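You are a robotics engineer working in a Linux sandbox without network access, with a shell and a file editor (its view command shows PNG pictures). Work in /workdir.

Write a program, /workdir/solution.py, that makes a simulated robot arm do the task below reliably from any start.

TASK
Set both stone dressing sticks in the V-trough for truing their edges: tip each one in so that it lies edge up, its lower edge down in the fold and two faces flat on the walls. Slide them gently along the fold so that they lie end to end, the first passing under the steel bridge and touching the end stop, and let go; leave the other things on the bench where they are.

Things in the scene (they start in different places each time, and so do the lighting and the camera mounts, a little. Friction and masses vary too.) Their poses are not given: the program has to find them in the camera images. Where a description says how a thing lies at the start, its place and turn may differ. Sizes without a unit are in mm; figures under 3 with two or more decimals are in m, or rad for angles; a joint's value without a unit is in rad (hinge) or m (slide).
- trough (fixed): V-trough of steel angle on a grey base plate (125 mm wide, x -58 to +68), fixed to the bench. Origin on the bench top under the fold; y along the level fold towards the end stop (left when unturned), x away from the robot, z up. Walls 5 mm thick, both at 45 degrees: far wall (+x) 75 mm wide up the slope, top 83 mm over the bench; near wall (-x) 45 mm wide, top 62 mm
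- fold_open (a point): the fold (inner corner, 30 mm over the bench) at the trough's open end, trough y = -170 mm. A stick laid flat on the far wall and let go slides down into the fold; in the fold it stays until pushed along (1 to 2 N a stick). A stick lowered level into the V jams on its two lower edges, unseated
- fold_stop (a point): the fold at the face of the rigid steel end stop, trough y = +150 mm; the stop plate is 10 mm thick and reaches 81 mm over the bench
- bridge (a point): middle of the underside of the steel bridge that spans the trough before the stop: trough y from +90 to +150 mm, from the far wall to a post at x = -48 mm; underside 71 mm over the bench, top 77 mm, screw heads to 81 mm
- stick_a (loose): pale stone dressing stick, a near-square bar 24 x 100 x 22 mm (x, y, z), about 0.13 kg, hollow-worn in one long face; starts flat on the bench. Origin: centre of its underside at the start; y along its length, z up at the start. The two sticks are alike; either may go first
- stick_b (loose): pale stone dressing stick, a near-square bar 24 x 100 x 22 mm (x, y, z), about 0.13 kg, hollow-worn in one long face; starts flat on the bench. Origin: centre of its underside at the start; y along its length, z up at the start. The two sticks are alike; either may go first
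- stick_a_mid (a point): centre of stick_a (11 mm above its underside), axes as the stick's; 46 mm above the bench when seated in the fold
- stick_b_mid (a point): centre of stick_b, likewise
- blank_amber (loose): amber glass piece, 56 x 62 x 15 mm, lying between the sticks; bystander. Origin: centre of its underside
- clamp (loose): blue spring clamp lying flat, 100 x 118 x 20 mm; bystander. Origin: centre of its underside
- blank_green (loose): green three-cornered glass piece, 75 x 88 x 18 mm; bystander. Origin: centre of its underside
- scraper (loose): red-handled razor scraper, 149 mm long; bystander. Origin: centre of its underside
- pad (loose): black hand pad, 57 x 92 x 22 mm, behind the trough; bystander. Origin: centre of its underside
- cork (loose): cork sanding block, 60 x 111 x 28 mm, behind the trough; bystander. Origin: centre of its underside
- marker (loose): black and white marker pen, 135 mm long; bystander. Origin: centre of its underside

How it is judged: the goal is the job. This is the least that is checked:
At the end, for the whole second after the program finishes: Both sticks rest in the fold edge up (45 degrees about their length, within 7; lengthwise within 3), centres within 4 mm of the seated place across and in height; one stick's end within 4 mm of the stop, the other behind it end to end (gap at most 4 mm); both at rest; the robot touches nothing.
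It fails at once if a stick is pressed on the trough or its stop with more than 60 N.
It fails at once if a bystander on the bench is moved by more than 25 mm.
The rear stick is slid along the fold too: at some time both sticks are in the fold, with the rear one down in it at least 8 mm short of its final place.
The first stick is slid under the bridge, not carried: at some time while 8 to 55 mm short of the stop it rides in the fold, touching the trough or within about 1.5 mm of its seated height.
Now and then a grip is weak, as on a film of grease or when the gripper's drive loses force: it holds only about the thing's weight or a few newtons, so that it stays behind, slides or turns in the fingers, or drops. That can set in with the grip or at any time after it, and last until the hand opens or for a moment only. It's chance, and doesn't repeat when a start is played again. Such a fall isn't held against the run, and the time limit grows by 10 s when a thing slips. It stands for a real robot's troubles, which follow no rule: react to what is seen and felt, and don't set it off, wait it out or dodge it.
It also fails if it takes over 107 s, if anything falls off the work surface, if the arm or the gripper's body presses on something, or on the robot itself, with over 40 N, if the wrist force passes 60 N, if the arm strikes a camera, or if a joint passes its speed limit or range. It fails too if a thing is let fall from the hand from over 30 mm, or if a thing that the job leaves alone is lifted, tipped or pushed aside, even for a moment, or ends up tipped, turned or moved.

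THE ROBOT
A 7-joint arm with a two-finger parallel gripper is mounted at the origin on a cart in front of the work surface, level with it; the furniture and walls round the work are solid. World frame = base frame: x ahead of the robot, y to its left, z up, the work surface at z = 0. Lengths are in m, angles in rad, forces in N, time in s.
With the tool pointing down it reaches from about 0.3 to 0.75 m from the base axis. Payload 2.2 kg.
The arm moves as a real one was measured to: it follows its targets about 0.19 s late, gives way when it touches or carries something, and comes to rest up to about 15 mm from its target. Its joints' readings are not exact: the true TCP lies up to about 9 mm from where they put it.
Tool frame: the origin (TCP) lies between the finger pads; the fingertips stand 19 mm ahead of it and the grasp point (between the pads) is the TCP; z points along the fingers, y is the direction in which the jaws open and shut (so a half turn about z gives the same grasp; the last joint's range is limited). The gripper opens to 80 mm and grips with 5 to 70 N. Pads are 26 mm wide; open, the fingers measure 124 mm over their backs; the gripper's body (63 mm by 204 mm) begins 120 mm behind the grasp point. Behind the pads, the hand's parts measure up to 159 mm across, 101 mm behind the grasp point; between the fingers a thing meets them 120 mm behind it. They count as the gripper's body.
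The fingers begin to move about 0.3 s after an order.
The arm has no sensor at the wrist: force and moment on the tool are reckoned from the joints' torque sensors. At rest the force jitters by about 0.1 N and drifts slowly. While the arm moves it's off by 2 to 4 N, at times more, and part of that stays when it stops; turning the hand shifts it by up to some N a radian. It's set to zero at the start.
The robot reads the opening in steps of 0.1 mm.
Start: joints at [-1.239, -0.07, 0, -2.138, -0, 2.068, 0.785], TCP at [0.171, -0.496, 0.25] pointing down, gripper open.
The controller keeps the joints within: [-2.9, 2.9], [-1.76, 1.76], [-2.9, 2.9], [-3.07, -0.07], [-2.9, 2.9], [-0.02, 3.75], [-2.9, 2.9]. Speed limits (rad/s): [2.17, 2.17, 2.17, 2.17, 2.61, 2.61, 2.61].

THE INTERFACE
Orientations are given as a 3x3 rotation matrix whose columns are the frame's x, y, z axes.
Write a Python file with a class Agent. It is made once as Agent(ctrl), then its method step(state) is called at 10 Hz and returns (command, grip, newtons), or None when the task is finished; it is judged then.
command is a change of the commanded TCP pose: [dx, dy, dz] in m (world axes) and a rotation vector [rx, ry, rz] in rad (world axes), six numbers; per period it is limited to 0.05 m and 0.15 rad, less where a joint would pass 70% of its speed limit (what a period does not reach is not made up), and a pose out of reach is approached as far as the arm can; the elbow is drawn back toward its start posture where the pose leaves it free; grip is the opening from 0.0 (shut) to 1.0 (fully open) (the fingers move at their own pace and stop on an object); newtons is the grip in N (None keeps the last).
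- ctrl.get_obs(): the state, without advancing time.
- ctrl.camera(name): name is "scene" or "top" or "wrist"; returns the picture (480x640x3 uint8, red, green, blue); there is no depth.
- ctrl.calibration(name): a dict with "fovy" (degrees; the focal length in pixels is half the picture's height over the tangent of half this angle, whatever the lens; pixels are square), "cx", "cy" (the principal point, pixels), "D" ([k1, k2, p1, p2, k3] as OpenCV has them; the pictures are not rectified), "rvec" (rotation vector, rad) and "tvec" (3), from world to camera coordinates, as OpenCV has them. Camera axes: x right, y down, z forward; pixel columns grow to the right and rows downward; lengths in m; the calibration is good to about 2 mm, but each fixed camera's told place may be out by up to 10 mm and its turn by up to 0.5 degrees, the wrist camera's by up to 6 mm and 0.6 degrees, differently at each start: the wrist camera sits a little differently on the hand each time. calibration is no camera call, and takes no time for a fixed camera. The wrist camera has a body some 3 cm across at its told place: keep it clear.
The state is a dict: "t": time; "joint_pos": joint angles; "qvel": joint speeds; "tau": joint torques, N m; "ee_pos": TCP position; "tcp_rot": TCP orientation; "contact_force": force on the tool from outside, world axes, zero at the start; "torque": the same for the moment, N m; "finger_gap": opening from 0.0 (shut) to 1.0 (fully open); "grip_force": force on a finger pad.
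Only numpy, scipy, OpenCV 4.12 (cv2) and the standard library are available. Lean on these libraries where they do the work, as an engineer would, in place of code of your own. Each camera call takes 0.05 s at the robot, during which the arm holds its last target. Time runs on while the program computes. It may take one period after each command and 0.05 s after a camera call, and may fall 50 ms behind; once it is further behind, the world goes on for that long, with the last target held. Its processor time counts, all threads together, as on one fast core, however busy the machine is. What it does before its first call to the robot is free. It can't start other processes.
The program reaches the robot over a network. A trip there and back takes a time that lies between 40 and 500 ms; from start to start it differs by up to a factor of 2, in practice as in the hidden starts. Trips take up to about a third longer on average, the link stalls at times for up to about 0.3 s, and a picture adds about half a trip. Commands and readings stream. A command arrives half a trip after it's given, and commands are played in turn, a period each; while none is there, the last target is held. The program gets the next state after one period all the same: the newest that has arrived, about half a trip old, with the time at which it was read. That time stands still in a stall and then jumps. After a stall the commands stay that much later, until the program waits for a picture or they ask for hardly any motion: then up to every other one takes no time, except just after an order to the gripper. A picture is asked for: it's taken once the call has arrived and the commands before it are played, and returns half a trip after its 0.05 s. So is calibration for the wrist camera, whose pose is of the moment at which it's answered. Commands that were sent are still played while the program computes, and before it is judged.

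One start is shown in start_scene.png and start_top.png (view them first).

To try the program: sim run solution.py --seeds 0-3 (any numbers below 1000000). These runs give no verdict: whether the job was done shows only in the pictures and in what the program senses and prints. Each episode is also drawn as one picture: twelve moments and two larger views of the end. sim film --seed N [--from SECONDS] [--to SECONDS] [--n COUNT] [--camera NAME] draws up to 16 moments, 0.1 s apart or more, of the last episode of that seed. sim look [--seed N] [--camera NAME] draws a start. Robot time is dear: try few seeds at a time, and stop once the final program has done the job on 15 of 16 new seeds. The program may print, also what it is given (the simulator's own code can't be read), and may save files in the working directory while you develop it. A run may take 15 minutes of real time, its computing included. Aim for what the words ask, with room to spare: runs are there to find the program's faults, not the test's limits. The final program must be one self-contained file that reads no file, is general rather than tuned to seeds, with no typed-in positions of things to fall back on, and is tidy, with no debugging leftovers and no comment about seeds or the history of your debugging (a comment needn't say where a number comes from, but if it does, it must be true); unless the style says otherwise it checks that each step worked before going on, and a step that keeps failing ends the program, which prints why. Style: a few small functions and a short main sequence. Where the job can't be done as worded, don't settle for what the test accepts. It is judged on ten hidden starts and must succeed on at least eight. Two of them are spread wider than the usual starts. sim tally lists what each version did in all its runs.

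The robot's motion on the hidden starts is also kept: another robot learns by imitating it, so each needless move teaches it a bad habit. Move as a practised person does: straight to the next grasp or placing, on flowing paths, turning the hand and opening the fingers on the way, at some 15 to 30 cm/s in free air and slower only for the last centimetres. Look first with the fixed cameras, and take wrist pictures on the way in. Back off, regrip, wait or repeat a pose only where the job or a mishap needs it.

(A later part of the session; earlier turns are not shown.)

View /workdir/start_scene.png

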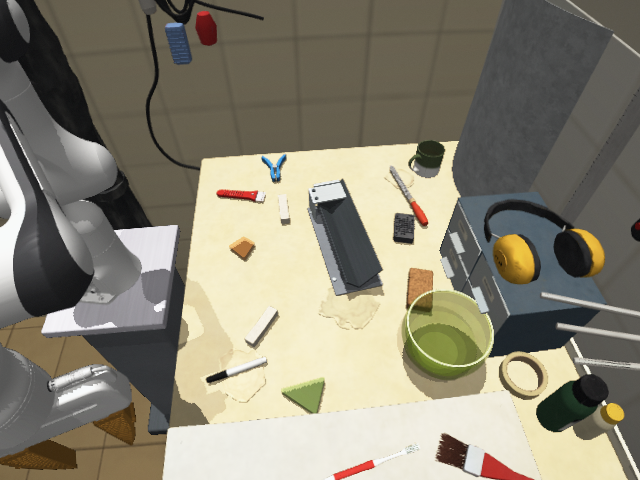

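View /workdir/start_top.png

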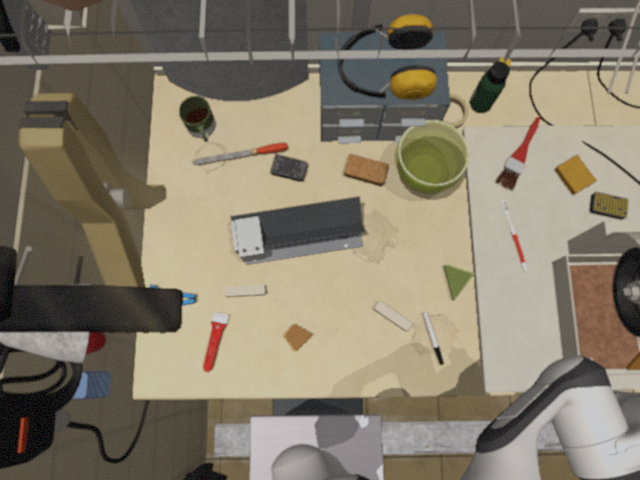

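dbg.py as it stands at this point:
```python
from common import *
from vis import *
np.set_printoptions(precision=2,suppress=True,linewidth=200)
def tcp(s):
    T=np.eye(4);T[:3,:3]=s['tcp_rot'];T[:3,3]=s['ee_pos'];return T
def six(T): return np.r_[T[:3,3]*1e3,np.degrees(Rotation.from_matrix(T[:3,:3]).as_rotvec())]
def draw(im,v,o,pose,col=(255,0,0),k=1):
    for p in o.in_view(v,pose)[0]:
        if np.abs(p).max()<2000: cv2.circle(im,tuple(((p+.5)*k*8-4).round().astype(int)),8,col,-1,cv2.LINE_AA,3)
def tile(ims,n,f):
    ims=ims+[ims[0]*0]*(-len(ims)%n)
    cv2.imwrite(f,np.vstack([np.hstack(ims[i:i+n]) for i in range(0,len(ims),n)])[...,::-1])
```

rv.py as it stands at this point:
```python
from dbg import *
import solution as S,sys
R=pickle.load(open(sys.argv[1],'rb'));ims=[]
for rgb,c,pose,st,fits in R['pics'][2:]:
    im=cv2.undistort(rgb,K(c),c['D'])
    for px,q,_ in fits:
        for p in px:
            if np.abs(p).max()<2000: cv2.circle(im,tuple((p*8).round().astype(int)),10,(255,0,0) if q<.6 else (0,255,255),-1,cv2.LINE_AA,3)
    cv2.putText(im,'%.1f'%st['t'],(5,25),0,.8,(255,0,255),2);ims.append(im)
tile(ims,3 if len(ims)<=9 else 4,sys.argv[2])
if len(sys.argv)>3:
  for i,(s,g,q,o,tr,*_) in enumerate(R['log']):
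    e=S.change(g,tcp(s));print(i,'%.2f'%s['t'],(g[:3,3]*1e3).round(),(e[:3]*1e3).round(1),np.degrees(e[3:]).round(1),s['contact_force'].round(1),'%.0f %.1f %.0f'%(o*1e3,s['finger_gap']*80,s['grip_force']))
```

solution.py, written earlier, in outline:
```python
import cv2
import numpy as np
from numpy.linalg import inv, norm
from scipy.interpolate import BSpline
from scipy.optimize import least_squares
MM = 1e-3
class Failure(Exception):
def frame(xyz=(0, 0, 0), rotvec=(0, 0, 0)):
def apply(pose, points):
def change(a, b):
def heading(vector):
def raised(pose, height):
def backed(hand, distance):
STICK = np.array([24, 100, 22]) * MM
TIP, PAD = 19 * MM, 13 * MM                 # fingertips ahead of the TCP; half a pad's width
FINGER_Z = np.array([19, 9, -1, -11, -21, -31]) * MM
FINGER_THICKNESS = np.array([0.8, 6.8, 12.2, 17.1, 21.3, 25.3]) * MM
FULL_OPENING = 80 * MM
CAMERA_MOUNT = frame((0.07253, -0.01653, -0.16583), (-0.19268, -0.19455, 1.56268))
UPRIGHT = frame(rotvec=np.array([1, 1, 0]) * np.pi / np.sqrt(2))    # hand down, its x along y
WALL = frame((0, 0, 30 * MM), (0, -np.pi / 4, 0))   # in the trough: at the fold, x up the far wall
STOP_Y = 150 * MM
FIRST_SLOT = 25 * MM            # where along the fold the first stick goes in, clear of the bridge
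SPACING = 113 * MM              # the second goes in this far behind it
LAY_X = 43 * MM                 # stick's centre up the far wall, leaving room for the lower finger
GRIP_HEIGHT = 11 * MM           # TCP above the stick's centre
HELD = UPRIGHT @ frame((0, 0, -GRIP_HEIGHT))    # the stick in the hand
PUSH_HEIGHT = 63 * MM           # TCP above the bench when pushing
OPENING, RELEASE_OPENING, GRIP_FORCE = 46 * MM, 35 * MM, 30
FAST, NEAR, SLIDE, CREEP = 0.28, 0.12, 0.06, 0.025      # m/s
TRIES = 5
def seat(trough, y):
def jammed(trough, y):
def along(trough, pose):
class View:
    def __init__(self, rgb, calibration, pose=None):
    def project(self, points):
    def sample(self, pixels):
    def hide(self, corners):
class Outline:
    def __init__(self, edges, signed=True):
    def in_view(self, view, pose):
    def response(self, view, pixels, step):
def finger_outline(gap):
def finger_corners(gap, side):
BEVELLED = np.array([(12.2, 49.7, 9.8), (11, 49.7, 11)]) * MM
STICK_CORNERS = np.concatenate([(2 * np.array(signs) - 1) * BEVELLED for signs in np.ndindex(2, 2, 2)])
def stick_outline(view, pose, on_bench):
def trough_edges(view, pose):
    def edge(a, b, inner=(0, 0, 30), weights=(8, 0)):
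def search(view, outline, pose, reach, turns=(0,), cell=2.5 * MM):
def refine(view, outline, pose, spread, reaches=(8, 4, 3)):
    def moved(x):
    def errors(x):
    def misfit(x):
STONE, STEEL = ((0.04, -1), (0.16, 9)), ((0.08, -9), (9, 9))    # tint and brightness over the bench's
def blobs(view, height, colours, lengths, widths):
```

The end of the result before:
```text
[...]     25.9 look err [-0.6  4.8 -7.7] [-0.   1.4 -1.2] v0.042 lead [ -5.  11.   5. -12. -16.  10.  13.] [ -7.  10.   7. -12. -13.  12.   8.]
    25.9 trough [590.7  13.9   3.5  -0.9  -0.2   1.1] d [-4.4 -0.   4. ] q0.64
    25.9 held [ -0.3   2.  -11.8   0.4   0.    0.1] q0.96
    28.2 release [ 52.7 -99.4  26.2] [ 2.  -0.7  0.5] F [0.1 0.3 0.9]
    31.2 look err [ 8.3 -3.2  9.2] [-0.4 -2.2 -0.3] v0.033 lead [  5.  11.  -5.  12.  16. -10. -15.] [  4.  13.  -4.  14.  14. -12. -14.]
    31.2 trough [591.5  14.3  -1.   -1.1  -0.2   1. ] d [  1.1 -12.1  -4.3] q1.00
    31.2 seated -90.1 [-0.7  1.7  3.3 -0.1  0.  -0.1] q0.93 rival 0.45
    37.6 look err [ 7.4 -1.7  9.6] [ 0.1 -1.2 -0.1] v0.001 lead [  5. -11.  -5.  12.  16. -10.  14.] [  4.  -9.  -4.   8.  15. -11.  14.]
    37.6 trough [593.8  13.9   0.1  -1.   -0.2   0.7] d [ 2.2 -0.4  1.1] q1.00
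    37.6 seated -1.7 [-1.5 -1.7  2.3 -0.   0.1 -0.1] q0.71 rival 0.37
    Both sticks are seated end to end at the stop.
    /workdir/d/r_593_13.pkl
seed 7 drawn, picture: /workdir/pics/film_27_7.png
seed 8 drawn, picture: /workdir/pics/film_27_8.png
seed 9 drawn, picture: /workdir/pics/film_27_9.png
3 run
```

```bash
cd /workdir && export OMP_NUM_THREADS=1; cat pl.py; cat > t15.py <<'EOF'
from dbg import *
import solution as S,sys
f=sys.argv[1];L=pickle.load(open(f,'rb'))['log'][:-1]
T=S.kinematics(np.array(L[0][0]['joint_pos']))[0];Q=[];ts=[]
for s,g,q,o,tr,r,lead in L:
    c=r[0];T=T.copy();T[:3,:3]=S.frame(rotvec=c[3:])[:3,:3]@T[:3,:3];T[:3,3]+=c[:3]
    qq=q+lead
    for _ in range(3): qq=qq+S.toward(qq,T,.02)[0]
    Q.append(qq)
Q=np.array(Q);M=np.array([l[0]['joint_pos'] for l in L]);t=np.array([l[0]['t'] for l in L])
a,b=int(sys.argv[2]),int(sys.argv[3])
for i in range(a,b): print(i,'%.2f'%t[i],(Q[i,[1,3,5]]*1e3).round(),(M[i,[1,3,5]]*1e3).round(),(L[i][6][[1,3,5]]*1e3).round(),'%.0f'%(L[i][3]*1e3))
EOF
python3 t15.py d/r_593_13.pkl 15 145
```

```text
from common import *
import sys
np.set_printoptions(precision=1,suppress=True,linewidth=200)
log,pics=pickle.load(open(sys.argv[1],'rb'))
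ims=[p[0] for p in pics]
cv2.imwrite(sys.argv[2],np.vstack([np.hstack(ims[i:i+3]) for i in range(0,12,3)])[...,::-1])
if len(sys.argv)>3:
 for i,(s,p,R,g) in enumerate(log):
  if i%2==0: print(i,'%.2f'%s['t'],p*1e3,(s['ee_pos']-p)*1e3,np.degrees(Ro.from_matrix(s['tcp_rot']@R.T).as_rotvec()),s['contact_force'],'%.1f %.1f'%(s['finger_gap']*80,s['grip_force']))
15 2.95 [ -223. -2630.  2403.] [ -220. -2428.  2193.] [ 11. -12.  10.] 46
16 3.01 [ -197. -2633.  2432.] [ -231. -2451.  2207.] [ 11. -12.  10.] 46
17 3.11 [ -168. -2633.  2460.] [ -246. -2488.  2230.] [ 11. -12.  10.] 46
18 3.32 [ -139. -2628.  2487.] [ -259. -2551.  2280.] [11. -8. 10.] 46
19 3.42 [ -113. -2624.  2511.] [ -258. -2578.  2305.] [11. -5. 10.] 46
20 3.52 [  -90. -2623.  2533.] [ -251. -2603.  2335.] [11. -5. 10.] 46
21 3.62 [  -74. -2627.  2549.] [ -240. -2617.  2362.] [11. -8. 10.] 46
22 3.72 [  -65. -2632.  2558.] [ -223. -2627.  2391.] [ 11. -11.  10.] 46
23 3.77 [  -61. -2633.  2562.] [ -211. -2630.  2408.] [ 11. -12.  10.] 46
24 3.88 [  -61. -2633.  2563.] [ -187. -2633.  2436.] [ 11. -12.  10.] 46
25 4.02 [  -61. -2633.  2563.] [ -151. -2633.  2476.] [ 11. -12.  10.] 46
26 4.09 [  -60. -2633.  2563.] [ -133. -2633.  2494.] [ 11. -12.  10.] 46
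27 4.19 [  -55. -2626.  2562.] [ -110. -2633.  2514.] [11. -3. 10.] 46
28 5.00 [  -31. -2599.  2578.] [  -67. -2633.  2545.] [11. 12. 10.] 46
29 5.10 [    6. -2583.  2605.] [  -67. -2633.  2545.] [11. 12. 10.] 46
30 5.17 [   43. -2571.  2634.] [  -67. -2633.  2545.] [11. 12. 10.] 46
31 5.27 [   76. -2563.  2661.] [  -67. -2633.  2545.] [11. 12. 10.] 46
32 5.39 [  100. -2559.  2682.] [  -67. -2633.  2545.] [11. 12. 10.] 46
33 5.48 [  118. -2556.  2698.] [  -67. -2633.  2549.] [11. 12. 10.] 46
34 5.58 [  134. -2555.  2713.] [  -63. -2628.  2562.] [11. 12. 10.] 46
35 5.72 [  146. -2554.  2724.] [  -42. -2614.  2582.] [11. 12. 10.] 46
36 5.81 [  153. -2554.  2731.] [  -24. -2606.  2596.] [11. 12. 10.] 46
37 5.91 [  155. -2554.  2733.] [    2. -2598.  2618.] [11. 12. 10.] 46
38 5.97 [  155. -2554.  2734.] [   22. -2594.  2635.] [11. 12. 10.] 46
39 6.11 [  155. -2554.  2734.] [   62. -2585.  2665.] [11. 12. 10.] 0
40 6.21 [  154. -2554.  2734.] [   88. -2580.  2684.] [10. 12. 10.] 0
41 6.27 [  154. -2554.  2734.] [  100. -2578.  2693.] [10. 12. 10.] 0
42 6.37 [  153. -2554.  2734.] [  117. -2574.  2706.] [ 9. 12. 10.] 0
43 6.51 [  153. -2554.  2734.] [  132. -2571.  2717.] [ 9. 12. 10.] 0
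44 6.58 [  152. -2554.  2734.] [  137. -2570.  2720.] [ 8. 12. 10.] 0
45 6.68 [  152. -2554.  2734.] [  140. -2569.  2722.] [ 8. 12. 10.] 0
46 6.82 [  151. -2554.  2734.] [  140. -2568.  2722.] [ 8. 11. 10.] 0
47 6.90 [  151. -2554.  2734.] [  140. -2567.  2722.] [ 7. 11. 10.] 0
48 7.00 [  150. -2555.  2734.] [  140. -2567.  2722.] [ 7. 11. 10.] 0
49 7.08 [  150. -2555.  2734.] [  140. -2567.  2722.] [ 7. 11. 10.] 0
50 7.21 [  142. -2555.  2727.] [  140. -2567.  2722.] [ 1. 11.  4.] 0
51 7.31 [  114. -2558.  2697.] [  140. -2566.  2722.] [-11.   9. -10.] 0
52 7.38 [   75. -2560.  2660.] [  140. -2566.  2722.] [-11.   7. -10.] 0
53 7.51 [   18. -2552.  2605.] [  140. -2566.  2722.] [-11.  12. -10.] 0
54 7.61 [  -43. -2543.  2547.] [  140. -2566.  2722.] [-11.  12. -10.] 0
55 7.68 [  -86. -2532.  2510.] [  140. -2566.  2722.] [-11.  12. -10.] 0
56 7.81 [ -107. -2522.  2497.] [  140. -2566.  2722.] [-11.  12. -10.] 0
57 7.91 [ -117. -2514.  2495.] [  140. -2564.  2722.] [-11.  12. -10.] 0
58 8.02 [ -119. -2505.  2520.] [  133. -2562.  2717.] [-11.  12.   9.] 0
59 8.09 [ -109. -2498.  2532.] [  119. -2559.  2700.] [-4. 12. 10.] 0
60 8.15 [  -87. -2490.  2548.] [  100. -2554.  2678.] [11. 12. 10.] 0
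61 8.29 [  -77. -2481.  2566.] [   32. -2536.  2607.] [11. 12. 10.] 0
62 8.39 [  -63. -2473.  2587.] [  -23. -2525.  2562.] [11. 12. 10.] 0
63 8.51 [  -47. -2464.  2610.] [  -73. -2519.  2531.] [11. 12. 10.] 0
64 8.60 [  -29. -2455.  2636.] [  -98. -2517.  2526.] [11. 12. 10.] 0
65 8.70 [  -12. -2448.  2666.] [ -110. -2514.  2526.] [11. 12. 10.] 0
66 8.81 [    4. -2443.  2700.] [ -111. -2509.  2528.] [11. 12. 10.] 0
67 8.91 [   21. -2440.  2741.] [ -107. -2508.  2538.] [11. 12. 10.] 0
68 9.01 [   37. -2448.  2788.] [  -98. -2504.  2556.] [11.  5. 10.] 0
69 9.09 [   53. -2471.  2844.] [  -88. -2499.  2573.] [ 11. -12.  10.] 0
70 9.18 [   70. -2480.  2912.] [  -75. -2492.  2594.] [ 11. -12.  10.] 0
71 9.28 [   88. -2496.  2996.] [  -59. -2484.  2618.] [ 11. -12.  10.] 0
72 9.41 [  106. -2515.  3077.] [  -38. -2474.  2654.] [ 11. -12.  10.] 0
73 9.50 [  123. -2531.  3145.] [  -22. -2469.  2685.] [ 11. -12.  10.] 0
74 9.60 [  142. -2550.  3213.] [   -4. -2466.  2723.] [ 11. -12.  10.] 0
75 9.70 [  158. -2565.  3277.] [   14. -2466.  2764.] [ 11. -12.  10.] 0
76 9.80 [  170. -2580.  3343.] [   36. -2470.  2813.] [ 11. -12.  10.] 0
77 9.85 [  181. -2600.  3417.] [   47. -2474.  2844.] [ 11. -12.  10.] 0
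78 9.95 [  195. -2620.  3494.] [   68. -2484.  2915.] [ 11. -12.  10.] 0
79 10.11 [  210. -2634.  3562.] [   98. -2505.  3035.] [ 11. -12.  10.] 0
80 10.15 [  224. -2641.  3610.] [  105. -2511.  3064.] [ 11. -12.  10.] 0
81 10.25 [  233. -2644.  3640.] [  121. -2526.  3132.] [ 11. -12.  10.] 0
82 10.35 [  236. -2642.  3647.] [  139. -2541.  3198.] [ 11. -11.  10.] 0
83 10.52 [  236. -2640.  3647.] [  173. -2570.  3310.] [11. -9. 10.] 0
84 10.57 [  236. -2641.  3647.] [  185. -2581.  3353.] [11. -9. 10.] 0
85 10.67 [  236. -2642.  3648.] [  204. -2597.  3423.] [ 11. -10.  10.] 0
86 10.77 [  236. -2643.  3648.] [  223. -2612.  3497.] [ 11. -11.  10.] 0
87 10.87 [  260. -2629.  3669.] [  239. -2623.  3559.] [ 11. -11.  10.] 0
88 11.69 [  284. -2593.  3691.] [  257. -2631.  3640.] [11. 12. 10.] 0
89 11.79 [  301. -2576.  3691.] [  257. -2631.  3640.] [11. 12. 10.] 0
90 11.89 [  313. -2567.  3692.] [  257. -2631.  3640.] [11. 12. 10.] 0
91 11.98 [  320. -2562.  3692.] [  257. -2631.  3640.] [11. 12. 10.] 0
92 12.04 [  325. -2558.  3692.] [  257. -2631.  3640.] [11. 12. 10.] 0
93 12.12 [  332. -2555.  3692.] [  257. -2631.  3640.] [11. 12. 10.] 0
94 12.29 [  338. -2552.  3692.] [  258. -2629.  3648.] [11. 12. 10.] 0
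95 12.39 [  345. -2549.  3692.] [  261. -2621.  3656.] [11. 12. 10.] 0
96 12.53 [  351. -2546.  3692.] [  274. -2604.  3659.] [11. 12. 10.] 0
97 12.60 [  356. -2544.  3692.] [  284. -2596.  3661.] [11. 12. 10.] 0
98 12.66 [  359. -2544.  3692.] [  291. -2590.  3663.] [11. 12. 10.] 0
99 12.78 [  361. -2545.  3692.] [  305. -2581.  3666.] [11. 11. 10.] 0
100 12.88 [  361. -2550.  3692.] [  314. -2575.  3668.] [11.  8. 10.] 0
101 13.01 [  362. -2554.  3692.] [  323. -2568.  3669.] [11.  5. 10.] 35
102 13.07 [  362. -2557.  3692.] [  327. -2566.  3670.] [11.  2. 10.] 35
103 13.16 [  363. -2560.  3692.] [  333. -2562.  3671.] [11. -0. 10.] 35
104 13.32 [  363. -2563.  3691.] [  342. -2556.  3673.] [11. -2. 10.] 35
105 13.43 [  361. -2566.  3691.] [  346. -2555.  3674.] [ 9. -4. 10.] 35
106 13.53 [  342. -2578.  3691.] [  348. -2555.  3675.] [ -5. -12.  10.] 35
107 13.62 [  324. -2589.  3691.] [  348. -2555.  3675.] [-11. -12.  10.] 35
108 13.73 [  300. -2605.  3661.] [  348. -2555.  3675.] [-11. -12. -10.] 35
109 13.83 [  260. -2619.  3618.] [  350. -2555.  3675.] [-11. -12. -10.] 35
110 13.91 [  204. -2622.  3520.] [  351. -2555.  3675.] [-11. -12. -10.] 35
111 14.02 [  160. -2583.  3410.] [  354. -2555.  3675.] [-11.  12. -10.] 35
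112 14.12 [  135. -2566.  3327.] [  354. -2556.  3676.] [-11.  12. -10.] 35
113 14.21 [  117. -2547.  3253.] [  353. -2558.  3680.] [-11.  12. -10.] 35
114 14.31 [  104. -2524.  3181.] [  349. -2562.  3681.] [-11.  12. -10.] 35
115 14.40 [   95. -2498.  3109.] [  338. -2570.  3678.] [-11.  12. -10.] 35
116 14.50 [   89. -2463.  3023.] [  315. -2580.  3644.] [-11.  12. -10.] 35
117 14.60 [   96. -2411.  2912.] [  275. -2581.  3570.] [ -6.  12. -10.] 35
118 14.73 [  122. -2348.  2793.] [  209. -2567.  3444.] [ 11.  12. -10.] 35
119 14.82 [  141. -2282.  2682.] [  172. -2554.  3366.] [ 11.  12. -10.] 35
120 14.92 [  165. -2216.  2581.] [  140. -2539.  3281.] [ 11.  12. -10.] 35
121 14.98 [  190. -2155.  2494.] [  126. -2528.  3230.] [ 11.  12. -10.] 35
122 15.08 [  214. -2102.  2422.] [  112. -2510.  3155.] [ 11.  12. -10.] 35
123 15.23 [  235. -2058.  2366.] [  102. -2466.  3026.] [ 11.  12. -10.] 35
124 15.27 [  251. -2027.  2326.] [  102. -2453.  2991.] [ 11.  12. -10.] 35
125 15.37 [  262. -2006.  2301.] [  103. -2409.  2879.] [ 11.  12. -10.] 35
126 15.52 [  267. -1994.  2287.] [  115. -2330.  2715.] [ 11.  12. -10.] 35
127 15.60 [  270. -1990.  2282.] [  129. -2280.  2633.] [ 11.  12. -10.] 35
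128 15.70 [  270. -1990.  2281.] [  150. -2222.  2545.] [ 11.  12. -10.] 35
129 15.78 [  269. -1990.  2281.] [  169. -2181.  2489.] [ 11.  12. -10.] 35
130 15.93 [  269. -1990.  2281.] [  207. -2108.  2399.] [ 10.  12. -10.] 35
131 16.02 [  269. -1994.  2282.] [  226. -2076.  2363.] [  9.  10. -12.] 46
132 16.82 [  241. -2027.  2293.] [  261. -2017.  2308.] [-11. -12.  -4.] 46
133 16.93 [  223. -2050.  2313.] [  261. -2017.  2308.] [-11. -12.  10.] 46
134 17.06 [  197. -2087.  2322.] [  261. -2017.  2308.] [-11. -12.  10.] 46
135 17.09 [  166. -2131.  2333.] [  261. -2017.  2308.] [-11. -12.  10.] 46
136 17.25 [  135. -2175.  2344.] [  261. -2017.  2308.] [-11. -12.  10.] 46
137 17.33 [  106. -2217.  2355.] [  261. -2017.  2308.] [-11. -12.  10.] 46
138 17.46 [   79. -2257.  2365.] [  261. -2017.  2308.] [-11. -12.  10.] 46
139 17.56 [   53. -2296.  2376.] [  258. -2020.  2308.] [-11. -12.  10.] 46
140 17.65 [   29. -2335.  2387.] [  248. -2033.  2308.] [-11. -12.  10.] 46
141 17.74 [    7. -2371.  2400.] [  230. -2056.  2309.] [-11. -12.  10.] 46
142 17.83 [  -12. -2406.  2413.] [  207. -2088.  2312.] [-11. -12.  10.] 46
143 17.95 [  -27. -2437.  2428.] [  174. -2134.  2321.] [-11. -12.  10.] 46
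144 18.05 [  -36. -2464.  2444.] [  146. -2175.  2330.] [-11. -12.  10.] 46
```

```bash
cd /workdir && export OMP_NUM_THREADS=1; python3 rv.py d/r_621_120.pkl a.png; python3 rv.py d/r_622_40.pkl b.png
```

View /workdir/a.png

View /workdir/b.png

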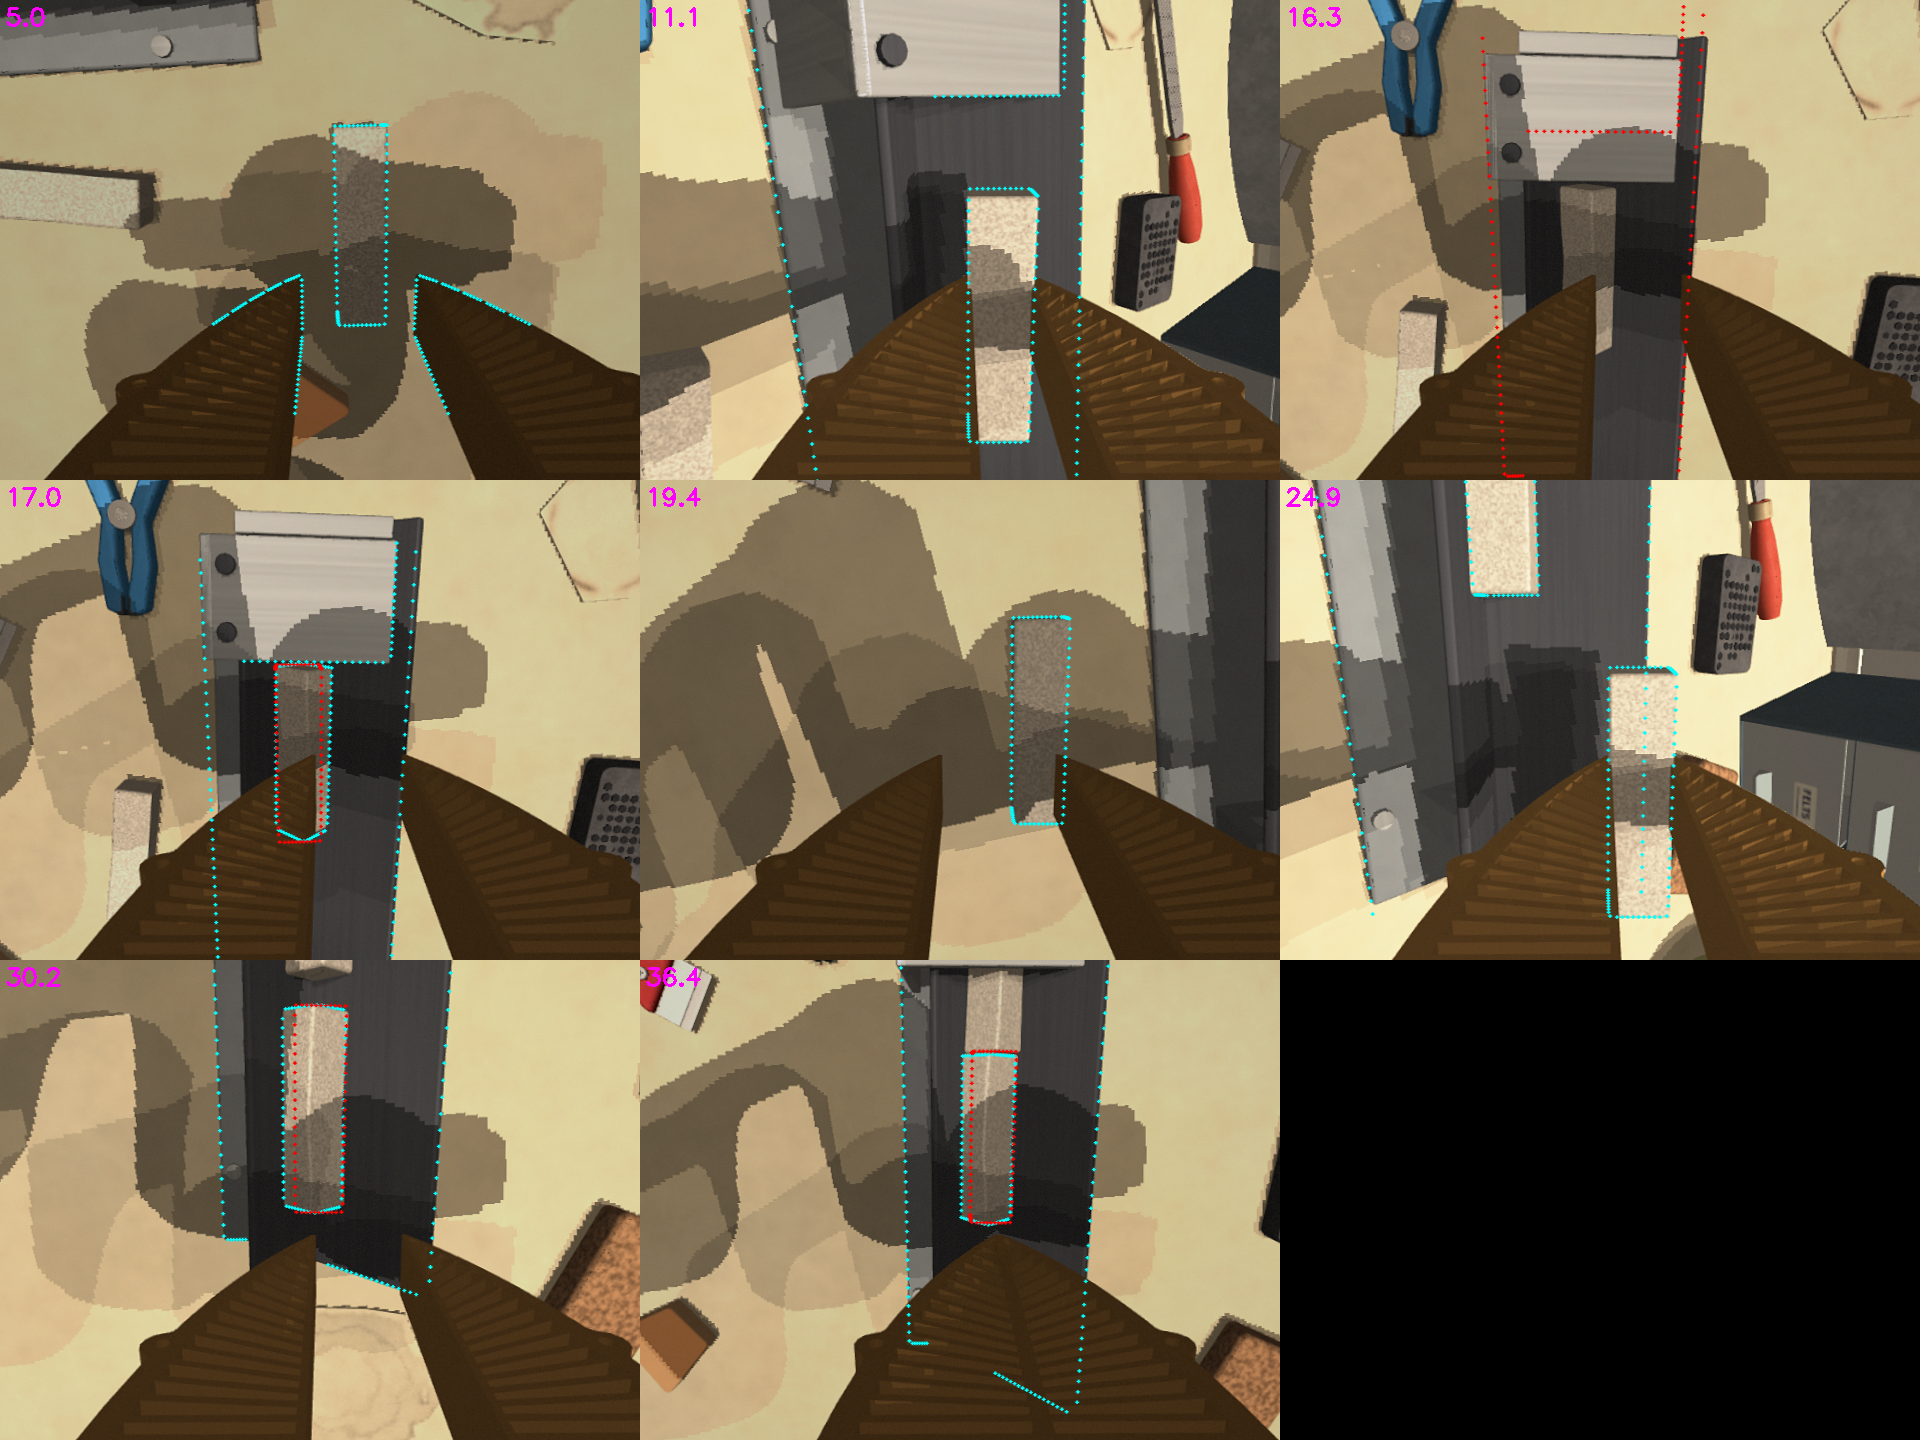

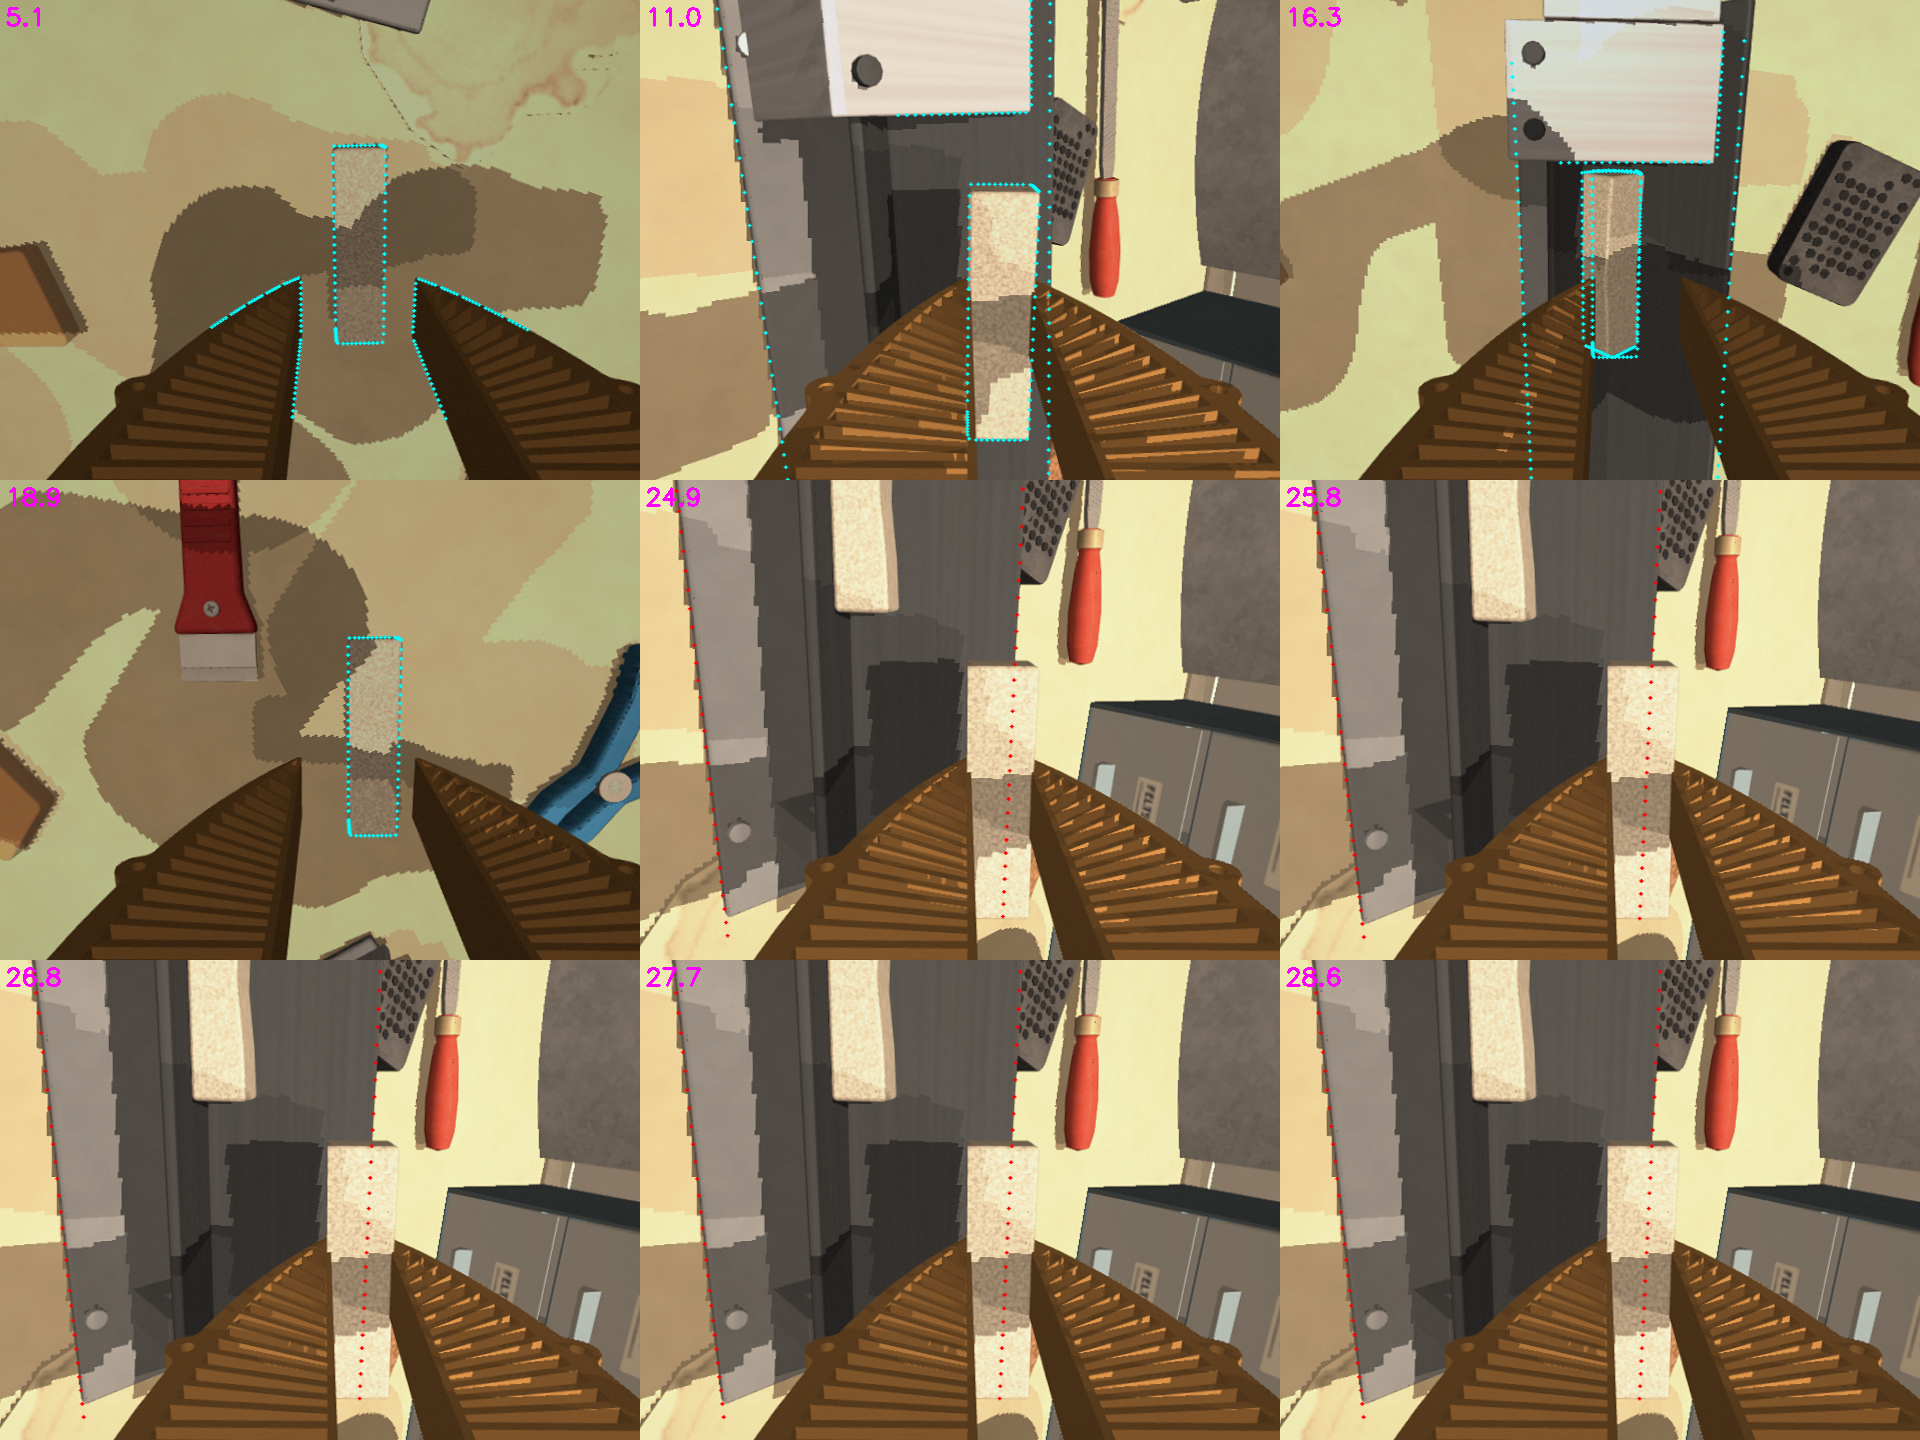

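```bash
cd /workdir && export OMP_NUM_THREADS=1; cat > t16.py <<'EOF'
from dbg import *
import solution as S,sys
np.set_printoptions(precision=1)
for f in sys.argv[1:]:
    L=pickle.load(open(f,'rb'))['log'];print(f)
    for s,g,q,o,tr,r,lead in L[-58:-8:2]:
        print('%.1f'%s['t'],S.apply(np.linalg.inv(tr),g[:3,3])*1e3,S.apply(np.linalg.inv(tr),s['ee_pos'])*1e3,s['contact_force']@tr[:3,:3])
EOF
python3 t16.py d/r_621_120.pkl d/r_593_13.pkl d/r_683_0.pkl
```

View /workdir/pics/film_27_9.png

```text
d/r_621_120.pkl
29.5 [  -0.  -152.4  118. ] [   1.7 -129.   132.6] [-5.6 -2.   0.4]
30.3 [  11.9 -143.6  128. ] [  14.5 -140.4  135.1] [-7.7 -1.7  1.1]
30.5 [   5.8 -151.1  107.9] [  14.6 -140.2  135.7] [-7.2 -0.8  0.7]
30.7 [   1.9 -155.8   88.3] [  14.6 -140.   135.6] [-7.8 -0.4  0.8]
30.9 [   0.5 -157.6   75.5] [  10.7 -141.7  130.6] [-4.6 -1.5  1.3]
31.1 [   0.  -158.1   66.5] [  -4.4 -151.3  104.5] [-4.9 -2.2  0.9]
31.3 [   0.  -158.1   63.1] [  -9.4 -156.4   85.5] [-6.  -1.6  2.3]
31.5 [   0.  -157.5   63. ] [ -11.4 -158.3   72.3] [-6.2 -2.7 -0.5]
31.7 [   0.  -147.7   63. ] [  -9.5 -159.    64.7] [-5.6 -2.4  3.9]
31.9 [   0.  -135.8   63. ] [  -8.1 -159.    63.1] [-5.7 -2.2  4. ]
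32.1 [   0.  -123.9   63. ] [  -6.8 -158.8   61.9] [-5.3 -2.6  4.6]
32.3 [   0.  -112.1   63. ] [  -6.  -157.2   61.3] [-6.3 -3.5  2.6]
32.5 [   0.  -100.2   63. ] [  -4.9 -143.4   61.3] [-6.3 -4.   0.7]
32.7 [  0.  -88.4  63. ] [  -3.4 -129.    62.7] [-5.1 -4.6 -0.2]
32.9 [  0.  -78.8  63. ] [  -2.8 -117.5   63.5] [-6.4 -3.8 -0.1]
33.0 [  0.  -72.1  63. ] [  -3.8 -110.2   63.2] [-5.1 -2.8 -0.4]
33.3 [  0. -67.  63.] [ -5.  -91.5  63.4] [-4.1 -4.7  1.4]
33.4 [  0. -62.  63.] [ -4.8 -84.3  63.6] [-4.7 -4.2  1.4]
33.7 [  0.  -57.3  63. ] [ -4.5 -74.7  63.7] [-5.5 -4.6  1.4]
33.9 [  0.  -54.5  63. ] [ -4.1 -70.9  63.5] [-4.7 -5.6  1.5]
34.1 [  0. -54.  63.] [ -3.9 -68.2  63.4] [-5.4 -4.4  1.8]
34.3 [ -0.  -60.2  63.5] [ -3.8 -63.6  63.5] [-4.8 -4.4  0. ]
34.5 [  0.  -75.4  90.6] [ -3.6 -59.   63.6] [-4.6 -4.9  0.8]
34.7 [  0.  -59.6 137.1] [ -3.6 -58.9  63.6] [-5.2 -5.1  0.7]
34.9 [  0.  -49.4 159.7] [ -3.6 -59.1  63.5] [-5.2 -3.6  0.5]
d/r_593_13.pkl
30.4 [   7.5 -157.1  129.9] [  -0.4 -138.3  140.4] [-7.1  2.7 -0.3]
31.5 [   3.9 -161.4  111.5] [   7.6 -157.6  130.9] [-8.8  3.5 -0.5]
31.7 [   1.2 -164.7   89.9] [   7.6 -157.6  130.9] [-9.   3.6 -0.7]
31.8 [   0.3 -165.7   76. ] [   7.7 -157.7  130.9] [-9.   3.3 -1. ]
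32.0 [   0.  -166.    66.6] [   6.4 -159.5  128.5] [-6.   2.9 -1.8]
32.2 [   0.  -166.1   63.1] [   2.  -163.4  113.5] [-6.9  1.5 -1. ]
32.5 [   0.  -165.5   63. ] [  -1.7 -165.9   83.8] [-6.5  2.7 -1.2]
32.7 [   0.  -155.9   63. ] [  -2.6 -165.6   72.2] [-7.1  2.2 -1. ]
32.8 [   0.  -144.4   63. ] [  -3.1 -165.7   66.6] [-6.1  1.8 -0.8]
33.0 [   0.  -132.8   63. ] [  -3.4 -165.6   63.9] [-6.2  1.8 -0.8]
33.3 [   0.  -121.2   63. ] [  -1.9 -161.3   63.5] [-7.3  1.  -3.3]
33.4 [   0.  -109.6   63. ] [   1.4 -153.4   64.9] [-7.4  0.7 -1.8]
33.7 [  0.  -98.1  63. ] [   3.6 -139.    66.2] [-6.8  1.8 -0.7]
33.8 [  0.  -86.7  63. ] [   3.7 -133.9   66.3] [-7.7  0.4 -1.1]
34.0 [  0.  -77.9  63. ] [   3.9 -123.2   66.5] [-8.4  1.1 -1. ]
34.2 [  0.  -71.6  63. ] [   4.1 -113.    66.7] [-6.8  0.6 -2. ]
34.5 [  0.  -66.7  63. ] [  4.4 -94.7  67. ] [-6.8  2.  -2.7]
34.7 [  0.  -61.8  63. ] [  4.4 -84.7  66.9] [-6.8  2.  -0.7]
34.9 [  0.  -57.2  63. ] [  4.3 -78.   66.9] [-5.2  1.4 -3.3]
35.1 [  0.  -54.5  63. ] [  4.2 -71.8  66.9] [-6.4  0.5 -2. ]
35.2 [  0. -54.  63.] [  4.2 -68.5  66.9] [-7.4  1.  -2. ]
35.5 [  0.  -60.2  63.5] [  4.2 -63.   66.9] [-7.5  1.2 -1.2]
35.7 [  0.  -75.4  90.6] [  4.  -60.6  66.9] [-6.3  0.4 -1.5]
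35.9 [  0.  -59.6 137.1] [  4.  -60.6  67. ] [-6.9  0.  -1.3]
36.1 [  0.  -49.4 159.7] [  4.  -61.4  67.1] [-7.4  2.9 -2. ]
d/r_683_0.pkl
43.5 [   0.  -164.7  118. ] [ -11.3 -155.7  128.5] [-7.  -8.   0.6]
44.6 [   2.1 -157.9  116.9] [   2.9 -154.7  124.2] [-6.6 -8.5 -1.5]
44.7 [   0.8 -164.    96.6] [   2.8 -154.7  124.2] [-6.5 -8.5 -1.4]
45.0 [   0.2 -166.5   80.5] [   2.8 -154.7  124.2] [-6.5 -8.8 -1.3]
45.1 [   0.  -167.2   70.1] [   3.  -154.8  124.3] [-6.2 -8.2 -1.6]
45.4 [   0.  -167.4   64. ] [   0.3 -162.8  115.6] [-5.7 -8.6  1.6]
45.6 [   0.  -167.4   63. ] [  -1.9 -168.8   92.3] [-5.8 -9.1  1.7]
45.7 [   0.  -162.9   63. ] [  -2.8 -169.3   78.2] [-6.4 -9.   0.1]
45.9 [   0. -151.   63.] [  -3.4 -169.    69.6] [-6.  -9.   0.5]
46.2 [   0.  -139.1   63. ] [  -3.8 -168.9   63. ] [-7.9 -7.7  1.4]
46.4 [   0.  -127.2   63. ] [  -3.9 -168.2   62.2] [-7.7 -8.8  0.9]
46.5 [   0.  -115.3   63. ] [  -0.7 -158.1   62.8] [-6.1 -9.8  0.5]
46.7 [   0.  -103.4   63. ] [   3.3 -144.2   65. ] [-6.9 -9.2 -0.4]
47.0 [  0.  -91.5  63. ] [   5.7 -129.7   66. ] [ -6.8 -11.9  -1. ]
47.2 [  0.  -80.6  63. ] [   5.9 -119.9   66.2] [ -6.4 -10.7  -1.3]
47.4 [  0.  -72.6  63. ] [   6.1 -108.4   66.4] [-6.3 -9.6 -0.6]
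47.6 [  0. -67.  63.] [  6.3 -97.   66.6] [ -6.2 -10.7   0.1]
47.7 [  0.  -62.1  63. ] [  6.4 -87.3  66.8] [-5.9 -9.6  1.3]
47.9 [  0.  -57.3  63. ] [  6.6 -77.7  67. ] [ -5.3 -11.9   1. ]
48.1 [  0.  -54.5  63. ] [  6.7 -69.7  67.1] [-7.1 -9.9 -0.1]
48.2 [  0. -54.  63.] [  6.7 -66.   67.2] [-6.2 -9.8  0.9]
48.6 [  0.  -60.   63.5] [  6.8 -61.5  67.3] [-7.5 -8.6  1. ]
48.8 [  0.  -75.7  88.7] [  6.8 -59.2  67.4] [ -7.6 -12.2   0.3]
49.0 [  0.  -61.2 133.2] [  6.8 -59.1  67.4] [ -6.1 -12.1  -0.6]
49.1 [  0.  -49.2 160. ] [  6.8 -59.1  67.4] [ -6.6 -12.   -0.5]
```

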